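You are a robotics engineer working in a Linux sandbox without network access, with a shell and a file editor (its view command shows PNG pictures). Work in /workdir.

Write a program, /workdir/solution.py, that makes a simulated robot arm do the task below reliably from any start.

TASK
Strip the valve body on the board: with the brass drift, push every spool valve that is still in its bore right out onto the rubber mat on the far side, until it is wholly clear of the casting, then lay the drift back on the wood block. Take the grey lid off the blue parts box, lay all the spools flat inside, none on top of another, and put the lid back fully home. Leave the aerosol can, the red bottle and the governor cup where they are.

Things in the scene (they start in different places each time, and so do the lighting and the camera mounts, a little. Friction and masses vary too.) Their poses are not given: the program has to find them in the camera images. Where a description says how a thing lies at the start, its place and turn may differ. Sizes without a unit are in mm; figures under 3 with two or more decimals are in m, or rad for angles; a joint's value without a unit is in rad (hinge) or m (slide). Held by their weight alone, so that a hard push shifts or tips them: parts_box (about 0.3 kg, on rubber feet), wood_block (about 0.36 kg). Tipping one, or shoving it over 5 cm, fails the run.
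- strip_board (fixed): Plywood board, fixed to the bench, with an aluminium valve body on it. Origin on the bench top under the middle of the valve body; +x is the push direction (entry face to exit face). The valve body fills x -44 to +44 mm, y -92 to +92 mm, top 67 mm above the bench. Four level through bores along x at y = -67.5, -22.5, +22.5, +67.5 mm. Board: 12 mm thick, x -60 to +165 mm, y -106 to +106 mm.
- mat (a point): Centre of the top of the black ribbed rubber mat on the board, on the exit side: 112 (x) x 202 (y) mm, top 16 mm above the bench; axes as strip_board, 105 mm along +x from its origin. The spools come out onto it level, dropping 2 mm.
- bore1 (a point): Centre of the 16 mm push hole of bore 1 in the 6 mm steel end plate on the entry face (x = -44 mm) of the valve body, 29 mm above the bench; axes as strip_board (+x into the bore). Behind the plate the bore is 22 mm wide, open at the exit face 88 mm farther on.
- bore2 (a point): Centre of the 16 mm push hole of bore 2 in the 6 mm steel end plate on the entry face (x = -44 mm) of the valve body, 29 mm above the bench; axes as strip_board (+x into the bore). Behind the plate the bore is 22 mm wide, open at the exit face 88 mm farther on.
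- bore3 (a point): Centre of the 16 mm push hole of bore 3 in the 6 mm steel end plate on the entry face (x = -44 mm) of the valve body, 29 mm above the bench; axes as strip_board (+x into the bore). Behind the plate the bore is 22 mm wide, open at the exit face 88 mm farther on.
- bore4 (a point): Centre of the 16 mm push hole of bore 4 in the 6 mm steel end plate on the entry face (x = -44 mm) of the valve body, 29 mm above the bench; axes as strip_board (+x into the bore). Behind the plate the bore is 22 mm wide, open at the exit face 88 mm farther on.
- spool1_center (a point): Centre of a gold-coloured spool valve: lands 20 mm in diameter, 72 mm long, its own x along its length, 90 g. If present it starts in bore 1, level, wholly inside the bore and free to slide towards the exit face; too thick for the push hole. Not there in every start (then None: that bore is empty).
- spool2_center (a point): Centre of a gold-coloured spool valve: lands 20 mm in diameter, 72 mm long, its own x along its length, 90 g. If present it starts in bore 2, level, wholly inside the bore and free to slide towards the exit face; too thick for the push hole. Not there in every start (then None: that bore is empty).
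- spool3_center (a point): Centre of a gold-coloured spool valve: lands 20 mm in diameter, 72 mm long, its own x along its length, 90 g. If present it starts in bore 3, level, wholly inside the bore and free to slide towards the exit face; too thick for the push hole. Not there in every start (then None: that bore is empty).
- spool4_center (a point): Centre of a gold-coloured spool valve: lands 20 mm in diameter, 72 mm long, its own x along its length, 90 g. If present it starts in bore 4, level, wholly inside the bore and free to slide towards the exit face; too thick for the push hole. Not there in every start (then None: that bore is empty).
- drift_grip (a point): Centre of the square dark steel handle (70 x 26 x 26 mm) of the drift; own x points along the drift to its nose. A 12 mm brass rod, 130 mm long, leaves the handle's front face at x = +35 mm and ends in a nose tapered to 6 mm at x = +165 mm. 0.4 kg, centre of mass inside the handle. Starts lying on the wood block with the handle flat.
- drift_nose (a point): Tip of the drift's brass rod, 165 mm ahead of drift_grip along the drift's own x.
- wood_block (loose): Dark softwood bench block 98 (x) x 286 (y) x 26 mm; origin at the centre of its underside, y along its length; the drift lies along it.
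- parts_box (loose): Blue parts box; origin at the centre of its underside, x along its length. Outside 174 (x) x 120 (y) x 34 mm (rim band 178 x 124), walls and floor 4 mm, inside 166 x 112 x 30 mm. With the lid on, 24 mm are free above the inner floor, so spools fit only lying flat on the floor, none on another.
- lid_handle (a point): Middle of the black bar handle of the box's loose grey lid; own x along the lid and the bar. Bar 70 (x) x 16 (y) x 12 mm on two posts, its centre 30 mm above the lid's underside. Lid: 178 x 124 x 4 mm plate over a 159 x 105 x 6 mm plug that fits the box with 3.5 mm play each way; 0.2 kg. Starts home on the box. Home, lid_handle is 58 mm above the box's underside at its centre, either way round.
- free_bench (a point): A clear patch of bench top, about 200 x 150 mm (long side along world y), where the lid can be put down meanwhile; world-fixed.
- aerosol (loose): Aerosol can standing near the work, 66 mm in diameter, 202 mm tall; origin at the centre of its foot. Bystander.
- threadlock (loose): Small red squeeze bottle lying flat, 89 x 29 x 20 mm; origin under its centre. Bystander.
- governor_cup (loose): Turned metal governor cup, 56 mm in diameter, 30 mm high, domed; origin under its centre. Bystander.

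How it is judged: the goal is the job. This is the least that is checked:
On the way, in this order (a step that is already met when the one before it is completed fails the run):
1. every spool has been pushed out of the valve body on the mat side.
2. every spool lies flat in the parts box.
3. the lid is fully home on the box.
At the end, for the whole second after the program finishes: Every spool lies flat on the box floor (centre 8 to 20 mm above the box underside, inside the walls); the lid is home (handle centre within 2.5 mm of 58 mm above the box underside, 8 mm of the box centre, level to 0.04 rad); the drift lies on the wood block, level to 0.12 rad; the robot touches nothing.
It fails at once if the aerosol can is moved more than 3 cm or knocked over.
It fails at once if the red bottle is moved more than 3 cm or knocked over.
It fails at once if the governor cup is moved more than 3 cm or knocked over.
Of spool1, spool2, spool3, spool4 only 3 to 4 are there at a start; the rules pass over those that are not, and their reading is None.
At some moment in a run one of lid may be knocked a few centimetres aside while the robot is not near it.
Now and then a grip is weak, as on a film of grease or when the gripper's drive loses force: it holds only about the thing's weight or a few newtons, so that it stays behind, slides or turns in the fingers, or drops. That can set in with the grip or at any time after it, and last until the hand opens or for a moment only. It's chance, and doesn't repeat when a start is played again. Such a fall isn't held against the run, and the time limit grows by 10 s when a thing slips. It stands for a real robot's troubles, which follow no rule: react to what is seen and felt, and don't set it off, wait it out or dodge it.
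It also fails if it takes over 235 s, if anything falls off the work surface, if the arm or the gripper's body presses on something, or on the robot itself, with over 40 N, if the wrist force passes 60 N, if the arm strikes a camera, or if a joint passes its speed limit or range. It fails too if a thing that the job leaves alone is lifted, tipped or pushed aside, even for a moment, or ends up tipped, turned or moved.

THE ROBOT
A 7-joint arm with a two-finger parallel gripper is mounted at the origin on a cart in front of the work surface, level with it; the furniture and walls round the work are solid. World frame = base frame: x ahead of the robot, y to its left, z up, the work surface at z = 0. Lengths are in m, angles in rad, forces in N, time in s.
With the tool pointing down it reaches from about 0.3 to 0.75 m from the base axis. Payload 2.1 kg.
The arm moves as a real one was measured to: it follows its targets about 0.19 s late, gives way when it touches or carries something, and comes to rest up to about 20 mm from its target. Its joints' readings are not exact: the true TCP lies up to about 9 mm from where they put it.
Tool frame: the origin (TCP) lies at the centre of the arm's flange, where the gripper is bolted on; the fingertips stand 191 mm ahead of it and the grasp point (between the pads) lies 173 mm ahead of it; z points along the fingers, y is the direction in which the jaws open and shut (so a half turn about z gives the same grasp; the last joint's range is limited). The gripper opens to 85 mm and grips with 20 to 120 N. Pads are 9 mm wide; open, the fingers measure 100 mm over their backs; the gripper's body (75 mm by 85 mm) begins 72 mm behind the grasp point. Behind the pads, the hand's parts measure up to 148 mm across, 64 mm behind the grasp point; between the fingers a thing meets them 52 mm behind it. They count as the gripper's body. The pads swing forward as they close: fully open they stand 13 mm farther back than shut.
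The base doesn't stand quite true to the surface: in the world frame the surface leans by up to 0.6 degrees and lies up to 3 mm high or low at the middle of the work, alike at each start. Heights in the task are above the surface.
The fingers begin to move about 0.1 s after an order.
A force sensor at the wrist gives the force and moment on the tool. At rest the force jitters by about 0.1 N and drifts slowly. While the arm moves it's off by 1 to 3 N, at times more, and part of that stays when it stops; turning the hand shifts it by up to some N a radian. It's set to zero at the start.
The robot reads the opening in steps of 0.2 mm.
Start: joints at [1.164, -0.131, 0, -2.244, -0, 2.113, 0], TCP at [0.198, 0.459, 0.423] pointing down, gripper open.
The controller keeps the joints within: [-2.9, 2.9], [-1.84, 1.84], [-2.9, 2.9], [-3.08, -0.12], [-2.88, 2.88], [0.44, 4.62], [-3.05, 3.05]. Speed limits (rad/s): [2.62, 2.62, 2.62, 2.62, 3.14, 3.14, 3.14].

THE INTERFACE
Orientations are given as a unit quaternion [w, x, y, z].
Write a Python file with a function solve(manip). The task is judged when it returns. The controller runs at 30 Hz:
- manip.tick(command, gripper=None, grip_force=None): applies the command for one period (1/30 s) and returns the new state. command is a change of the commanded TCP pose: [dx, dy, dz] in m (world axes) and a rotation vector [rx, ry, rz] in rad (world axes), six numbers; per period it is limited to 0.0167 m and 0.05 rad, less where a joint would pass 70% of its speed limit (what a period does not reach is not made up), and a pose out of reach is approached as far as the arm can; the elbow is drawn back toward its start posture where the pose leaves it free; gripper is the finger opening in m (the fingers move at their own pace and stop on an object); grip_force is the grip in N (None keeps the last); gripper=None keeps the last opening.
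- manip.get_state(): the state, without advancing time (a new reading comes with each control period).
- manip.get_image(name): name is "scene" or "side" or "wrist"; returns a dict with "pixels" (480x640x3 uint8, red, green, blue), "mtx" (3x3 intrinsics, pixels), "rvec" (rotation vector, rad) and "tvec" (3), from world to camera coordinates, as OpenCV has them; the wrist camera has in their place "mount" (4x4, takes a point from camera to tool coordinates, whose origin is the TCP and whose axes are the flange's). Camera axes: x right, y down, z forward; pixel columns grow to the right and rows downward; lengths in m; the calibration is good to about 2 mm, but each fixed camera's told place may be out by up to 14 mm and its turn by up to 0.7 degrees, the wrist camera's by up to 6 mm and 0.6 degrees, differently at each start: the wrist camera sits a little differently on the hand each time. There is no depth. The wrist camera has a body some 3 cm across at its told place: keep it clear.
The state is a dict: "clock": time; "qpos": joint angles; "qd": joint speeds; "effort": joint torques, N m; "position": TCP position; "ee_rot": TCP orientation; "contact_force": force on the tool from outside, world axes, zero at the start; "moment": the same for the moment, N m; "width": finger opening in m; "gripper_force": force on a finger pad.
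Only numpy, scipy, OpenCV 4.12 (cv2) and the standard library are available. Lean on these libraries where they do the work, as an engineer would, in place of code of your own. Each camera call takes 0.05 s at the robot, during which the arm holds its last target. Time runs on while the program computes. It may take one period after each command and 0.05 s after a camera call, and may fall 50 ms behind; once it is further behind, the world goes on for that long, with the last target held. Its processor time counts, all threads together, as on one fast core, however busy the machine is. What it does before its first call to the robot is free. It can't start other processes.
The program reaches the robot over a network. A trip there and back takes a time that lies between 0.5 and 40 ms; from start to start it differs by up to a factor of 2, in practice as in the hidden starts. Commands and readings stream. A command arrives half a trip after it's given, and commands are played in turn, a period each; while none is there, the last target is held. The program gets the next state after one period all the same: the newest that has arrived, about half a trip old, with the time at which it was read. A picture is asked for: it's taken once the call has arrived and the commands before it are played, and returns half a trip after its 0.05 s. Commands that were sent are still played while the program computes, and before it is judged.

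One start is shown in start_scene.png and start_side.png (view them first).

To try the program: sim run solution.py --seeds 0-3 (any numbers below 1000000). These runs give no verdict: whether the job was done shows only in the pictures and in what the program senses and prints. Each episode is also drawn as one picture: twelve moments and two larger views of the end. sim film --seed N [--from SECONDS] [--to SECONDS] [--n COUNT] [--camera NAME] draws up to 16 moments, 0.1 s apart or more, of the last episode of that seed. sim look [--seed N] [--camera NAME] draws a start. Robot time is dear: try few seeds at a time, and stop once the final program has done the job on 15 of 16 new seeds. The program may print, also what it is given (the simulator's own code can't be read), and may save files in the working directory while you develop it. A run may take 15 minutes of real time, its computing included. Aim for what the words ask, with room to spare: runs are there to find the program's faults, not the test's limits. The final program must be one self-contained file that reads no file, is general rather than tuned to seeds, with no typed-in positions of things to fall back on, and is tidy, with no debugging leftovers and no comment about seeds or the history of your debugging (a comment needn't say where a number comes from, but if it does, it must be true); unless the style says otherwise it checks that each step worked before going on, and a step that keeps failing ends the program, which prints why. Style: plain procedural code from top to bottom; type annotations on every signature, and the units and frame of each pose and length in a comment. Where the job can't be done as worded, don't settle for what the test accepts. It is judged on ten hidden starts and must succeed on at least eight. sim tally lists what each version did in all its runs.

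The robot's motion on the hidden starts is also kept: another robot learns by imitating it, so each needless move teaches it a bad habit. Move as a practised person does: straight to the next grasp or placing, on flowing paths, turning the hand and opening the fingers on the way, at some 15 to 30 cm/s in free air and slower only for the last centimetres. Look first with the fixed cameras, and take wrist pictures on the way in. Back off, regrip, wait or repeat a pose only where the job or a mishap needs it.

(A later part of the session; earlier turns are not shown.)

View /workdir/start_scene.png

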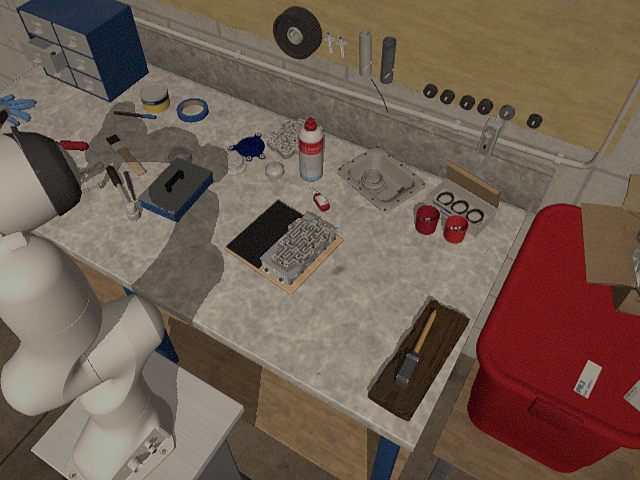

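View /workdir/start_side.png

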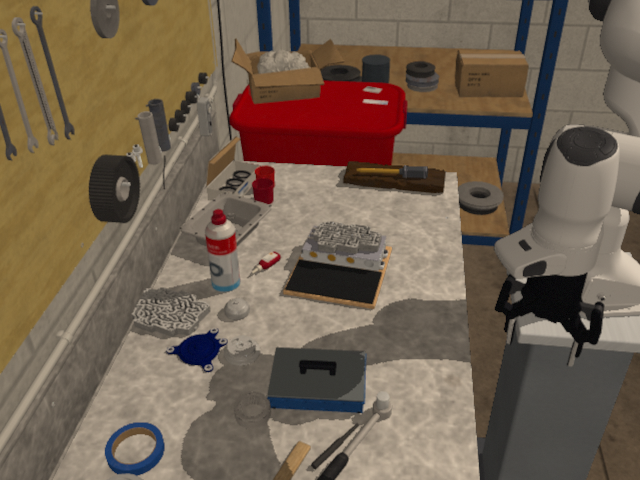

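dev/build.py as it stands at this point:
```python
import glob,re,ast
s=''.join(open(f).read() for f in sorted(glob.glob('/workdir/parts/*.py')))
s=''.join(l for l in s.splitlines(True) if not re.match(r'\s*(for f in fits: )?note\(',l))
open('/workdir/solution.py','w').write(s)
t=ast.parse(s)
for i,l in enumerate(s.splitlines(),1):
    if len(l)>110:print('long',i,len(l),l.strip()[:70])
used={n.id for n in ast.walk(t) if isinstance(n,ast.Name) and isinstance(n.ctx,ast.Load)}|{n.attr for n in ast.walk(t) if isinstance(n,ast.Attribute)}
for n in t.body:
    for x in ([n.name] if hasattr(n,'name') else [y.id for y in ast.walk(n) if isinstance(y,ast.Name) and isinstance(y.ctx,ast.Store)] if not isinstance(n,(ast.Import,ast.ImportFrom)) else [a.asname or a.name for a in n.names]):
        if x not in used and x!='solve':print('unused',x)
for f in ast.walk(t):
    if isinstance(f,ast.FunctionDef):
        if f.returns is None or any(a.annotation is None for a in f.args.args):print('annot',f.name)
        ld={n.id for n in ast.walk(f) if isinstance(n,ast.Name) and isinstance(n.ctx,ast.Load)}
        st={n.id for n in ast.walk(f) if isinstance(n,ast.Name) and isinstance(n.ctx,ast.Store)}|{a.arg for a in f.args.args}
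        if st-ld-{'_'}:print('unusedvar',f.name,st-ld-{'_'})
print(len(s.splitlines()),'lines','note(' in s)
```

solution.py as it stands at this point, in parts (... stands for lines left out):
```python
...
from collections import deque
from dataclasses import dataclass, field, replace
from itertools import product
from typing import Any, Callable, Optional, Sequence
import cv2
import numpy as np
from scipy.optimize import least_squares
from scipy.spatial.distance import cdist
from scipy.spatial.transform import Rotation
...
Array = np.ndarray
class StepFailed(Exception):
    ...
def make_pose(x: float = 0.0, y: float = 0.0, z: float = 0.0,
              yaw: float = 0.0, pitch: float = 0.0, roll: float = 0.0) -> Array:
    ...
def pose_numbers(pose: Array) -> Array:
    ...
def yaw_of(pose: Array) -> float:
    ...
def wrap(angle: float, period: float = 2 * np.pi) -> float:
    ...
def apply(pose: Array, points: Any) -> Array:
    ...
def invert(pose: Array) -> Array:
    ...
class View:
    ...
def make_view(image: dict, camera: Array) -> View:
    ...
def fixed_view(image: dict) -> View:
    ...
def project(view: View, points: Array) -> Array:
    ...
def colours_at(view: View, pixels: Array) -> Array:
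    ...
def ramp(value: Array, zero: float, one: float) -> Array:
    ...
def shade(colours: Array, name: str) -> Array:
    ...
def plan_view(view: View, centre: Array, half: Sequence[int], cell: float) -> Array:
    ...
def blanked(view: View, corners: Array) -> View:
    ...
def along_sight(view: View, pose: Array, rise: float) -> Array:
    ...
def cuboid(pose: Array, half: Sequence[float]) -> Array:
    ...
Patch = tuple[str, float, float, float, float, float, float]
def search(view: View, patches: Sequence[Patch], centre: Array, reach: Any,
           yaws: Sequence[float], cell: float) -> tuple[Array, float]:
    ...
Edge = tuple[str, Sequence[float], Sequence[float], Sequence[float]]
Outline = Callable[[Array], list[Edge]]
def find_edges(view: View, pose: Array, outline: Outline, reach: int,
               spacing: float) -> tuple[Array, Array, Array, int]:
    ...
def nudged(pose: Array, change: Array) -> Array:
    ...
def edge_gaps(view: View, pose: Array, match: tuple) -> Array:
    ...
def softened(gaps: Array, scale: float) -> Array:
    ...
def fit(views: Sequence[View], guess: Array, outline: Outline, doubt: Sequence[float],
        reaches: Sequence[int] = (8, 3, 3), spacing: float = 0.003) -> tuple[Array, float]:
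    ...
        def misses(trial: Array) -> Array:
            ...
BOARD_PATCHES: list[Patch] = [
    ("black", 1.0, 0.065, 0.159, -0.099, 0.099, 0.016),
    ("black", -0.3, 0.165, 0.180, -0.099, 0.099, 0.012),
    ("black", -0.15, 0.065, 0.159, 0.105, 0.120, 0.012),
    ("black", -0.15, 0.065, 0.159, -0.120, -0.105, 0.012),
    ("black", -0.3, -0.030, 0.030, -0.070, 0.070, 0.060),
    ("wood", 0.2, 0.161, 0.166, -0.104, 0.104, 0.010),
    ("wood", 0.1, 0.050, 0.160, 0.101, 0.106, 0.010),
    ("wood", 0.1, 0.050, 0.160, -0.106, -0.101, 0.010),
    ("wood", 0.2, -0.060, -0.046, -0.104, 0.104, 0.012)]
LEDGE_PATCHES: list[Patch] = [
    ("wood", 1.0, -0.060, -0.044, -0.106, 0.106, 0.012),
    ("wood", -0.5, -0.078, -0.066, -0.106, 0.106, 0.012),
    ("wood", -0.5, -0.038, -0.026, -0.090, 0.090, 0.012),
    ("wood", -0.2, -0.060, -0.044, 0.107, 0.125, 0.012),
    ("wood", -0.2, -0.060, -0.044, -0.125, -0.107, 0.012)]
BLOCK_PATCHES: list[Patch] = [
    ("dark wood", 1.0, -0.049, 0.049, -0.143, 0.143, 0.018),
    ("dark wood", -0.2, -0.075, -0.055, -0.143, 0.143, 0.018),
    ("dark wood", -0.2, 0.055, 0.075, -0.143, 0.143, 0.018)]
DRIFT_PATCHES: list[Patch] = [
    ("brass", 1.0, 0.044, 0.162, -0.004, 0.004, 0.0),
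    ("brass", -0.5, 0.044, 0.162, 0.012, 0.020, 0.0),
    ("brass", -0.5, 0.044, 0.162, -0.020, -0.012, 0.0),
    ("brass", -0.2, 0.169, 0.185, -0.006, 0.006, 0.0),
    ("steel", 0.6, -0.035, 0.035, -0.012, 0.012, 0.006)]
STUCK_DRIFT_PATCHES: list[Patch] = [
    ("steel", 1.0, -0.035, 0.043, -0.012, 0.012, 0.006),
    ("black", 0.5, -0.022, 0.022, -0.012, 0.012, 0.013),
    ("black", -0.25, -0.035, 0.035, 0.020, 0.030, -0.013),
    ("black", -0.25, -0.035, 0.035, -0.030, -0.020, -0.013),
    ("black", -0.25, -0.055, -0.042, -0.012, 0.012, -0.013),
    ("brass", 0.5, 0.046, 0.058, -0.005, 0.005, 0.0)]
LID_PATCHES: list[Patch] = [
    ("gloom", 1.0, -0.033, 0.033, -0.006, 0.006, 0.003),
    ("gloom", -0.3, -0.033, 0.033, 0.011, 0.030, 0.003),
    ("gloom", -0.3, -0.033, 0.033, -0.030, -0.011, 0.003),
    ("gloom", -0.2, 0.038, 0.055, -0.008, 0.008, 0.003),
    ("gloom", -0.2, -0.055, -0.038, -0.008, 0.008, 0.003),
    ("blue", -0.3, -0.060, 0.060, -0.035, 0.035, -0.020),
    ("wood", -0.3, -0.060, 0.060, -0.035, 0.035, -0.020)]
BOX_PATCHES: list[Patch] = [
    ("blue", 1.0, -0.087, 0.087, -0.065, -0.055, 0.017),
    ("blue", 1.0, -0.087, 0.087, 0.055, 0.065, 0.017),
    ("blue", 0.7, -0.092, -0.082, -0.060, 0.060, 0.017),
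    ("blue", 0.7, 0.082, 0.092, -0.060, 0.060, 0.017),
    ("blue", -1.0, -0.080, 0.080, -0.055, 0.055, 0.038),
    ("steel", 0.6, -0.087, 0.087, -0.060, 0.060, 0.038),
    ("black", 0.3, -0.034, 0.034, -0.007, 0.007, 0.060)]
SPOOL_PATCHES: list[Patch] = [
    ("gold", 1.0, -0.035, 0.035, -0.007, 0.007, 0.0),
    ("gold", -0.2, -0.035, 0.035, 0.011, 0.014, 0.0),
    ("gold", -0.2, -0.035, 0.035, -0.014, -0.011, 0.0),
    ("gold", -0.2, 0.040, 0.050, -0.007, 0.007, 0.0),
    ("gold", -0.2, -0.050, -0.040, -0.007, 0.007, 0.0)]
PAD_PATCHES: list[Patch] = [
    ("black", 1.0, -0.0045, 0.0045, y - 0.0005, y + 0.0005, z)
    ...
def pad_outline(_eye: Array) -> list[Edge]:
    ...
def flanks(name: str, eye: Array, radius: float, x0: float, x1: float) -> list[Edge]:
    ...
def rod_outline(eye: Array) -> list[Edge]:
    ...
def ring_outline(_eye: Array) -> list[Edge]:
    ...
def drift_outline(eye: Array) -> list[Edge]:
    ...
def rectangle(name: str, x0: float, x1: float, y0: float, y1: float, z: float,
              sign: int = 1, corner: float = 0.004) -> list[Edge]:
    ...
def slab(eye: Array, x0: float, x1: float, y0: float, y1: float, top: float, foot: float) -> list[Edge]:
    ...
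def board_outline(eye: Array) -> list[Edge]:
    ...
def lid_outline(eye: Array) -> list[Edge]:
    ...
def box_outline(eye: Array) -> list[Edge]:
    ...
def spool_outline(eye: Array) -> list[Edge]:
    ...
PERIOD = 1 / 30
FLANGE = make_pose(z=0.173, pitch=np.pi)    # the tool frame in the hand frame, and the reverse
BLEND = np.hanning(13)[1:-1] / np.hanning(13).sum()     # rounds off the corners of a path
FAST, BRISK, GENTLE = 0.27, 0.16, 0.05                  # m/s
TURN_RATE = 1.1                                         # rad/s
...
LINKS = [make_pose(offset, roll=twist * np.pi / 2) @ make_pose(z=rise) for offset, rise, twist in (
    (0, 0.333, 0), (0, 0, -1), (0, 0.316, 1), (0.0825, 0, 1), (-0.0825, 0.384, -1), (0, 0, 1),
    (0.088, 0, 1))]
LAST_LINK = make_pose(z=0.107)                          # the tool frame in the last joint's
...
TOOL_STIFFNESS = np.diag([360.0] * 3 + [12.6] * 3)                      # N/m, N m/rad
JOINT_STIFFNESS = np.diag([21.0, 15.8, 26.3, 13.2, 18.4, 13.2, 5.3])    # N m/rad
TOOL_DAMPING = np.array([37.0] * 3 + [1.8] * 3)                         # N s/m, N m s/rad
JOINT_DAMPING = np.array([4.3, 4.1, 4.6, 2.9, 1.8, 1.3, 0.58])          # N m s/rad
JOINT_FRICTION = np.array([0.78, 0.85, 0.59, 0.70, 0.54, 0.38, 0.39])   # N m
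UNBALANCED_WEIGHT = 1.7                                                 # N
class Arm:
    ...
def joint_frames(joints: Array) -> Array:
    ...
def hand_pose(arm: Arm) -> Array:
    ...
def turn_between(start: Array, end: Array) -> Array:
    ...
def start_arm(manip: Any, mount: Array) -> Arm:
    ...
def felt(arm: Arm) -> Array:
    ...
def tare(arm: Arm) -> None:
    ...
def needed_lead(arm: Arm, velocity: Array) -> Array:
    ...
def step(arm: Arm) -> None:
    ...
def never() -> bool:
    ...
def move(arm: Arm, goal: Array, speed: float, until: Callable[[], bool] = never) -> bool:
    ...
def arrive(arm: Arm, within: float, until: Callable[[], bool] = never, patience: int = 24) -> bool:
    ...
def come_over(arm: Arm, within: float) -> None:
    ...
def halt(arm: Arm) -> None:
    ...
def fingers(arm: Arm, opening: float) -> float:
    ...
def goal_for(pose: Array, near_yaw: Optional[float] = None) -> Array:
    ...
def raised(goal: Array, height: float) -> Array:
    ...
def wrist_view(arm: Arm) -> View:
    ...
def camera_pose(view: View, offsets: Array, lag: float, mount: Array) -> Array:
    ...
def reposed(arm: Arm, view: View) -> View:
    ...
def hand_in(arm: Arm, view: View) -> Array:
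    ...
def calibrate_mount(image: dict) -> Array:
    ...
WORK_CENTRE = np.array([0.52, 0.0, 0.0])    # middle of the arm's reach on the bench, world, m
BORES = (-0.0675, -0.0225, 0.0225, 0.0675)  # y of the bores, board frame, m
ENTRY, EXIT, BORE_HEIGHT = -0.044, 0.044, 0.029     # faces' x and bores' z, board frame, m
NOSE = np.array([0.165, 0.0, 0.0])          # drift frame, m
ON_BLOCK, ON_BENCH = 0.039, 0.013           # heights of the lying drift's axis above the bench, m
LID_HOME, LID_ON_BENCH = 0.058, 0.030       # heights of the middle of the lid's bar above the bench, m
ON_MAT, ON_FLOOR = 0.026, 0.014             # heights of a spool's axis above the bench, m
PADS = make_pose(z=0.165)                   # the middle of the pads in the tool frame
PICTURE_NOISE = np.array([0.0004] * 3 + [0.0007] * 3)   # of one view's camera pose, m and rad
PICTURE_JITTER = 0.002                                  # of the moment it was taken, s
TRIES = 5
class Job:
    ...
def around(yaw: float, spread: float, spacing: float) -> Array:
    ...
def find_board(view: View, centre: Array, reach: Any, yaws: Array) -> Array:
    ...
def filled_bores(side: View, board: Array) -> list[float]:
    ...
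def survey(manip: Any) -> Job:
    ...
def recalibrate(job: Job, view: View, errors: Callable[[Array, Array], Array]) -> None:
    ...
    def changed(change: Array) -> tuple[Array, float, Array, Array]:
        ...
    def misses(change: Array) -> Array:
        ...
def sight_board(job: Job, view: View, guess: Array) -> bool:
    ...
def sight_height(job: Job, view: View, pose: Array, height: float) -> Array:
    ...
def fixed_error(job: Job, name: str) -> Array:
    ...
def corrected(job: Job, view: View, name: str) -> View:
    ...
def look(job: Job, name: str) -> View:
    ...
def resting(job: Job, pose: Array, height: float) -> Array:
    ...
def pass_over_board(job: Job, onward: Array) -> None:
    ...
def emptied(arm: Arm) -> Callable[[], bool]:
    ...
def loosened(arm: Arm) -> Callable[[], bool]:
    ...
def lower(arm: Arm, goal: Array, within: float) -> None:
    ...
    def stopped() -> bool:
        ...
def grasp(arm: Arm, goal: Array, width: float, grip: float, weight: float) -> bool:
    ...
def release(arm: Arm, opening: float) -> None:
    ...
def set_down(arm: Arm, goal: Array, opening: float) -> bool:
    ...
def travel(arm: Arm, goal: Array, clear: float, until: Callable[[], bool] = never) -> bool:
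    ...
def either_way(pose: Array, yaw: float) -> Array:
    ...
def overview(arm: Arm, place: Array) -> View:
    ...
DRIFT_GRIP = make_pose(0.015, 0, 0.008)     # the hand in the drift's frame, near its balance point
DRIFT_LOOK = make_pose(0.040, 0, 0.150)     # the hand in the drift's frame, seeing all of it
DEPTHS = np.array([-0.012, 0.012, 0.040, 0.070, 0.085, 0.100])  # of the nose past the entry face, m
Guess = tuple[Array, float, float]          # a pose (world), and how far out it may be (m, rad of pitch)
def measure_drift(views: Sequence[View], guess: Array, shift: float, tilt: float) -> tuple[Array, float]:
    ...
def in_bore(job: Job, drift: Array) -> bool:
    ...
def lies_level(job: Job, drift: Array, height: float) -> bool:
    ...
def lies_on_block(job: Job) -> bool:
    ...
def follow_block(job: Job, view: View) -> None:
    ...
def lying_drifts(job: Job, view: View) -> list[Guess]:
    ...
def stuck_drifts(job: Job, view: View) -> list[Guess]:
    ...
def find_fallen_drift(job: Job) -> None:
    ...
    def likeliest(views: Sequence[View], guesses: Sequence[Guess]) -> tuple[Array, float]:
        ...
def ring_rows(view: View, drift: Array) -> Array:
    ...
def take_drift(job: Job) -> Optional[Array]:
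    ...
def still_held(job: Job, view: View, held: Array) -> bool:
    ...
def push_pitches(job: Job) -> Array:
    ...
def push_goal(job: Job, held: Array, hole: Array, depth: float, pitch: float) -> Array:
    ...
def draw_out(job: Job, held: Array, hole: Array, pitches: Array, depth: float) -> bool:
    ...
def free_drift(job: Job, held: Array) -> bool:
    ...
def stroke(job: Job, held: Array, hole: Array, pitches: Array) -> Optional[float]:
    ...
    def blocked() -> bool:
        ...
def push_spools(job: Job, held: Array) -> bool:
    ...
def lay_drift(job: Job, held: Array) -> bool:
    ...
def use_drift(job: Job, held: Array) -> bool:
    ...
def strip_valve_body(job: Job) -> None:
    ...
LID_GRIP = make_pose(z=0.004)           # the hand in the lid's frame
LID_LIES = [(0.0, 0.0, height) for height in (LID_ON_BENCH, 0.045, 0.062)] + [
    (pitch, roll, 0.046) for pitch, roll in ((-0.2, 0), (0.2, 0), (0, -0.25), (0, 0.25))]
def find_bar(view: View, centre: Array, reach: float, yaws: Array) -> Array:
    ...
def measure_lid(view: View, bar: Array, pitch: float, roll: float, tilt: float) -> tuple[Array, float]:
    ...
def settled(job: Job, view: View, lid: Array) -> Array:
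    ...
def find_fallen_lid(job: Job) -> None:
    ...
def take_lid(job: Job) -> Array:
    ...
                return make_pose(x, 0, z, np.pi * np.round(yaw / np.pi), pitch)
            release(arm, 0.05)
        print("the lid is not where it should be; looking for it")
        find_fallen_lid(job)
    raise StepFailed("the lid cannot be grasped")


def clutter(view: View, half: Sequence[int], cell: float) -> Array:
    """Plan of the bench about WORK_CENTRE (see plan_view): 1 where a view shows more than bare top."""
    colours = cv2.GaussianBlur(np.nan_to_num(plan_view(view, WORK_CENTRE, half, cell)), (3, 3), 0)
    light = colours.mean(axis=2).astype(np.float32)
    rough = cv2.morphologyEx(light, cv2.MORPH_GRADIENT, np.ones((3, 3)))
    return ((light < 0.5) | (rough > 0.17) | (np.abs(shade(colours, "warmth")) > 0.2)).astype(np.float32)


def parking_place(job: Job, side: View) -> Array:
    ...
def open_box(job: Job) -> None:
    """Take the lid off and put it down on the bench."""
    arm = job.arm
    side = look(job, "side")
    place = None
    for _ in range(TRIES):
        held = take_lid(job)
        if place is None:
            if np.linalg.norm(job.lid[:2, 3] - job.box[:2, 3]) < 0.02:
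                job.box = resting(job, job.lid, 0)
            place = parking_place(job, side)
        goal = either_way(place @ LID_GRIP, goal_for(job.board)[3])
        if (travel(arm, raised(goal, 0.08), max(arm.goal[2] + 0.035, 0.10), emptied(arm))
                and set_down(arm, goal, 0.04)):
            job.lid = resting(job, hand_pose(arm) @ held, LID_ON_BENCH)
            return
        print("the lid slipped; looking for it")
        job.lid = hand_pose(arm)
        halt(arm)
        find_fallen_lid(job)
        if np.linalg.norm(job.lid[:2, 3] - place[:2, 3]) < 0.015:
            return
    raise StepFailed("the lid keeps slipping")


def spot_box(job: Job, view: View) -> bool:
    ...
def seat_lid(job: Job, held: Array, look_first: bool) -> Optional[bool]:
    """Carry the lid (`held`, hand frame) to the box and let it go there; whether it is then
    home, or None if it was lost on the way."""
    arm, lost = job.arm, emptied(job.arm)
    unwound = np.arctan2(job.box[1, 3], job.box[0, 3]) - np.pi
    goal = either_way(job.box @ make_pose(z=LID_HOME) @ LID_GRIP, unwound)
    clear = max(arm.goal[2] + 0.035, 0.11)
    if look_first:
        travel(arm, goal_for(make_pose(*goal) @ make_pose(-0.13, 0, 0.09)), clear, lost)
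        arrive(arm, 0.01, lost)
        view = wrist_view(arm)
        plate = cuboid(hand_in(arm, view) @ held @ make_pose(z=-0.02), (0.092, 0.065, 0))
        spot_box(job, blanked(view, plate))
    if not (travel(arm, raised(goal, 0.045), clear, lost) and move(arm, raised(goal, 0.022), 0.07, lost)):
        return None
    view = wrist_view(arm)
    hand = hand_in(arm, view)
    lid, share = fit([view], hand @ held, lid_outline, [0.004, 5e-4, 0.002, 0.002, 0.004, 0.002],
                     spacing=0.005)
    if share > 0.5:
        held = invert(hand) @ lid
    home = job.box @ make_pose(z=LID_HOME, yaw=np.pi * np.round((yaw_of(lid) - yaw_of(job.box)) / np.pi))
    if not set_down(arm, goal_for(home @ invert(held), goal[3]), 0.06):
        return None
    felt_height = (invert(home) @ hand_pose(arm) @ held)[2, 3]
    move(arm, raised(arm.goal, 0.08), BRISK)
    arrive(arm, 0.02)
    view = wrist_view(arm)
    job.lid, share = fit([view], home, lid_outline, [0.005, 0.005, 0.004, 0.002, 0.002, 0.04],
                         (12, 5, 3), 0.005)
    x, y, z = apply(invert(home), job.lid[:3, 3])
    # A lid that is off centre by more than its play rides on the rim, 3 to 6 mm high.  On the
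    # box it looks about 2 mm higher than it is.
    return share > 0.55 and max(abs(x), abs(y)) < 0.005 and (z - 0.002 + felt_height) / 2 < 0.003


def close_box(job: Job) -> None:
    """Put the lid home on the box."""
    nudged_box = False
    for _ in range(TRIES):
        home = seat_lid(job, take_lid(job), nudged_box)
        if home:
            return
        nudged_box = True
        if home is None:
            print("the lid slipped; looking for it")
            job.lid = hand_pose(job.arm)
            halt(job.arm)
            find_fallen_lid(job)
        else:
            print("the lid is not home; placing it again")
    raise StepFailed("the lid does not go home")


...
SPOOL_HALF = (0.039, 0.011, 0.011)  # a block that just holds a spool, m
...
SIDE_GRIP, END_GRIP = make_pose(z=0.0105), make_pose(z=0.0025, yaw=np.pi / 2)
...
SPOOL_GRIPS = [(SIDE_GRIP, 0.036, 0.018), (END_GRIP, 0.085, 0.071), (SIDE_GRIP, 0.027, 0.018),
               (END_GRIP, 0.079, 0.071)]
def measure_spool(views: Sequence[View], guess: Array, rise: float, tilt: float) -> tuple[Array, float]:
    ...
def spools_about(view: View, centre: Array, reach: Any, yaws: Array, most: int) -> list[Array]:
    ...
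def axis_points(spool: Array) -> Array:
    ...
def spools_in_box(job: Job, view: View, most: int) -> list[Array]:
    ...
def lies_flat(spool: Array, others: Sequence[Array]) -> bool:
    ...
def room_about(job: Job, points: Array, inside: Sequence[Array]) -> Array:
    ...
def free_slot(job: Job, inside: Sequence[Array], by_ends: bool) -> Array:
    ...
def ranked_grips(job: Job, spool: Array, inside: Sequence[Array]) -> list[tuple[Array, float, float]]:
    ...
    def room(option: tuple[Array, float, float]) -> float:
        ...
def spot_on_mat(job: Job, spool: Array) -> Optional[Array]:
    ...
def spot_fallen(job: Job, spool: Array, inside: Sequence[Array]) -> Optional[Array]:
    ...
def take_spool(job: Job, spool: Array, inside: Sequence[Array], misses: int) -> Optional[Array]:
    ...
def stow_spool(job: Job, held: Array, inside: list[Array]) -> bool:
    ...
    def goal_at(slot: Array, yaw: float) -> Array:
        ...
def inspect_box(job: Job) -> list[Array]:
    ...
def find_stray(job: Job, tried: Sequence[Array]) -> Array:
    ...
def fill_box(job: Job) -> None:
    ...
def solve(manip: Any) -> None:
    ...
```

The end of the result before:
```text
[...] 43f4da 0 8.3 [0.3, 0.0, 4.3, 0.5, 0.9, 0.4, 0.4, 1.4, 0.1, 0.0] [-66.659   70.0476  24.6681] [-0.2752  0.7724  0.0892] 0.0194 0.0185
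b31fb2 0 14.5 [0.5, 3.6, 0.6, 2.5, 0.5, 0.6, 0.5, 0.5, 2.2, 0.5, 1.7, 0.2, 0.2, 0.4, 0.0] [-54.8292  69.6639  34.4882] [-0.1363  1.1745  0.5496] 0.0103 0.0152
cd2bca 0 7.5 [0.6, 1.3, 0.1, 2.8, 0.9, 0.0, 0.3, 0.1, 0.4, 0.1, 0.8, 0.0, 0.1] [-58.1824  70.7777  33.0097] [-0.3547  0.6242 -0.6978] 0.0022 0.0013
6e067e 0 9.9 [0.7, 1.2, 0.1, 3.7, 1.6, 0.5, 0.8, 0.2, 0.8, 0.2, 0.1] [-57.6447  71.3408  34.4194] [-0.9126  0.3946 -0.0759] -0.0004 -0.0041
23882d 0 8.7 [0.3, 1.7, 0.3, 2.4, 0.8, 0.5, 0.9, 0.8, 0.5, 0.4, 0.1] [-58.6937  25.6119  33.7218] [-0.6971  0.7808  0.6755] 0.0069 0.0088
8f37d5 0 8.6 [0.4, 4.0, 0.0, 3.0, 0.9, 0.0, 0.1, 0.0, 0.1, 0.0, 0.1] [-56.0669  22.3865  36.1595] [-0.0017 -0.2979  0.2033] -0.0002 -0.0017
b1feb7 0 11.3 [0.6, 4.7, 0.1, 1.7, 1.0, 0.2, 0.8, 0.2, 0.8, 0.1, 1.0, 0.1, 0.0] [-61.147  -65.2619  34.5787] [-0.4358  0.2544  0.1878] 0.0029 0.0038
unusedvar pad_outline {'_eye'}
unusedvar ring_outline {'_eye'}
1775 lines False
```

```bash
cd /workdir; python3 - <<'E'
exec(open('dev/ed.py').read())
ed('g_box.py','def clutter(','''def follow_lid(job: Job) -> bool:
    """After the lid has slipped from the fingers: find it, unless it stayed behind at job.lid;
    whether it fell elsewhere."""
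    print("the lid slipped")
    arm = job.arm
    hand = hand_pose(arm)
    halt(arm)
    release(arm, 0.05)
    fell = bool(np.linalg.norm(hand[:2, 3] - job.lid[:2, 3]) > 0.03)
    if fell:
        job.lid = hand
        find_fallen_lid(job)
    return fell


def clutter(''',
('''        print("the lid slipped; looking for it")
        job.lid = hand_pose(arm)''','''    raise StepFailed("the lid keeps'''),'''        if follow_lid(job) and np.linalg.norm(job.lid[:2, 3] - place[:2, 3]) < 0.015:
            return
''',
('''        nudged_box = True
''','''    raise StepFailed("the lid does not go home")'''),'''        if home is None:
            nudged_box = follow_lid(job) or nudged_box
        else:
            print("the lid is not home; placing it again")
            nudged_box = True
''',
'''or None if it was lost on the way."""
    arm, lost = job.arm, emptied(job.arm)
    unwound''','''or None if it was lost on the way.  If the box may have been nudged, `look_first`."""
    arm, lost = job.arm, emptied(job.arm)
    unwound''')
E
python3 dev/build.py; sim run solution.py --seeds 300-303; sim tally | tail -1
```

```text
unusedvar pad_outline {'_eye'}
unusedvar ring_outline {'_eye'}
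1783 lines False
seed 300: ran (61.37 s, 1.01 s of it while the program computed)
  peaks (forces smoothed over 0.04 s; joint_speed as a share of its limit): {'wrist_N': 6.77, 'joint_speed': 0.43}
  printed:
    done: 3 spools boxed, lid home, drift on its block
seed 301: ran (76.57 s, 0.94 s of it while the program computed)
  peaks (forces smoothed over 0.04 s; joint_speed as a share of its limit): {'wrist_N': 9.46, 'joint_speed': 0.4}
  printed:
    the drift slipped
    the drift slipped
    done: 3 spools boxed, lid home, drift on its block
seed 302: ran (69.08 s, 1.19 s of it while the program computed)
  peaks (forces smoothed over 0.04 s; joint_speed as a share of its limit): {'wrist_N': 8.81, 'joint_speed': 0.39}
  printed:
    done: 4 spools boxed, lid home, drift on its block
seed 303: ran (68.79 s, 1.14 s of it while the program computed)
  peaks (forces smoothed over 0.04 s; joint_speed as a share of its limit): {'wrist_N': 7.05, 'joint_speed': 0.42}
  printed:
    done: 4 spools boxed, lid home, drift on its block
seed 300 drawn, picture: /workdir/pics/film_40_300.png
seed 301 drawn, picture: /workdir/pics/film_40_301.png
seed 302 drawn, picture: /workdir/pics/film_40_302.png
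seed 303 drawn, picture: /workdir/pics/film_40_303.png
4 run
version 19, solution.py as it stands: 4 runs, on seeds 300-303; peak wrist force 10 N, highest fall 0 mm, largest shift of a thing to be left alone 0 mm
```

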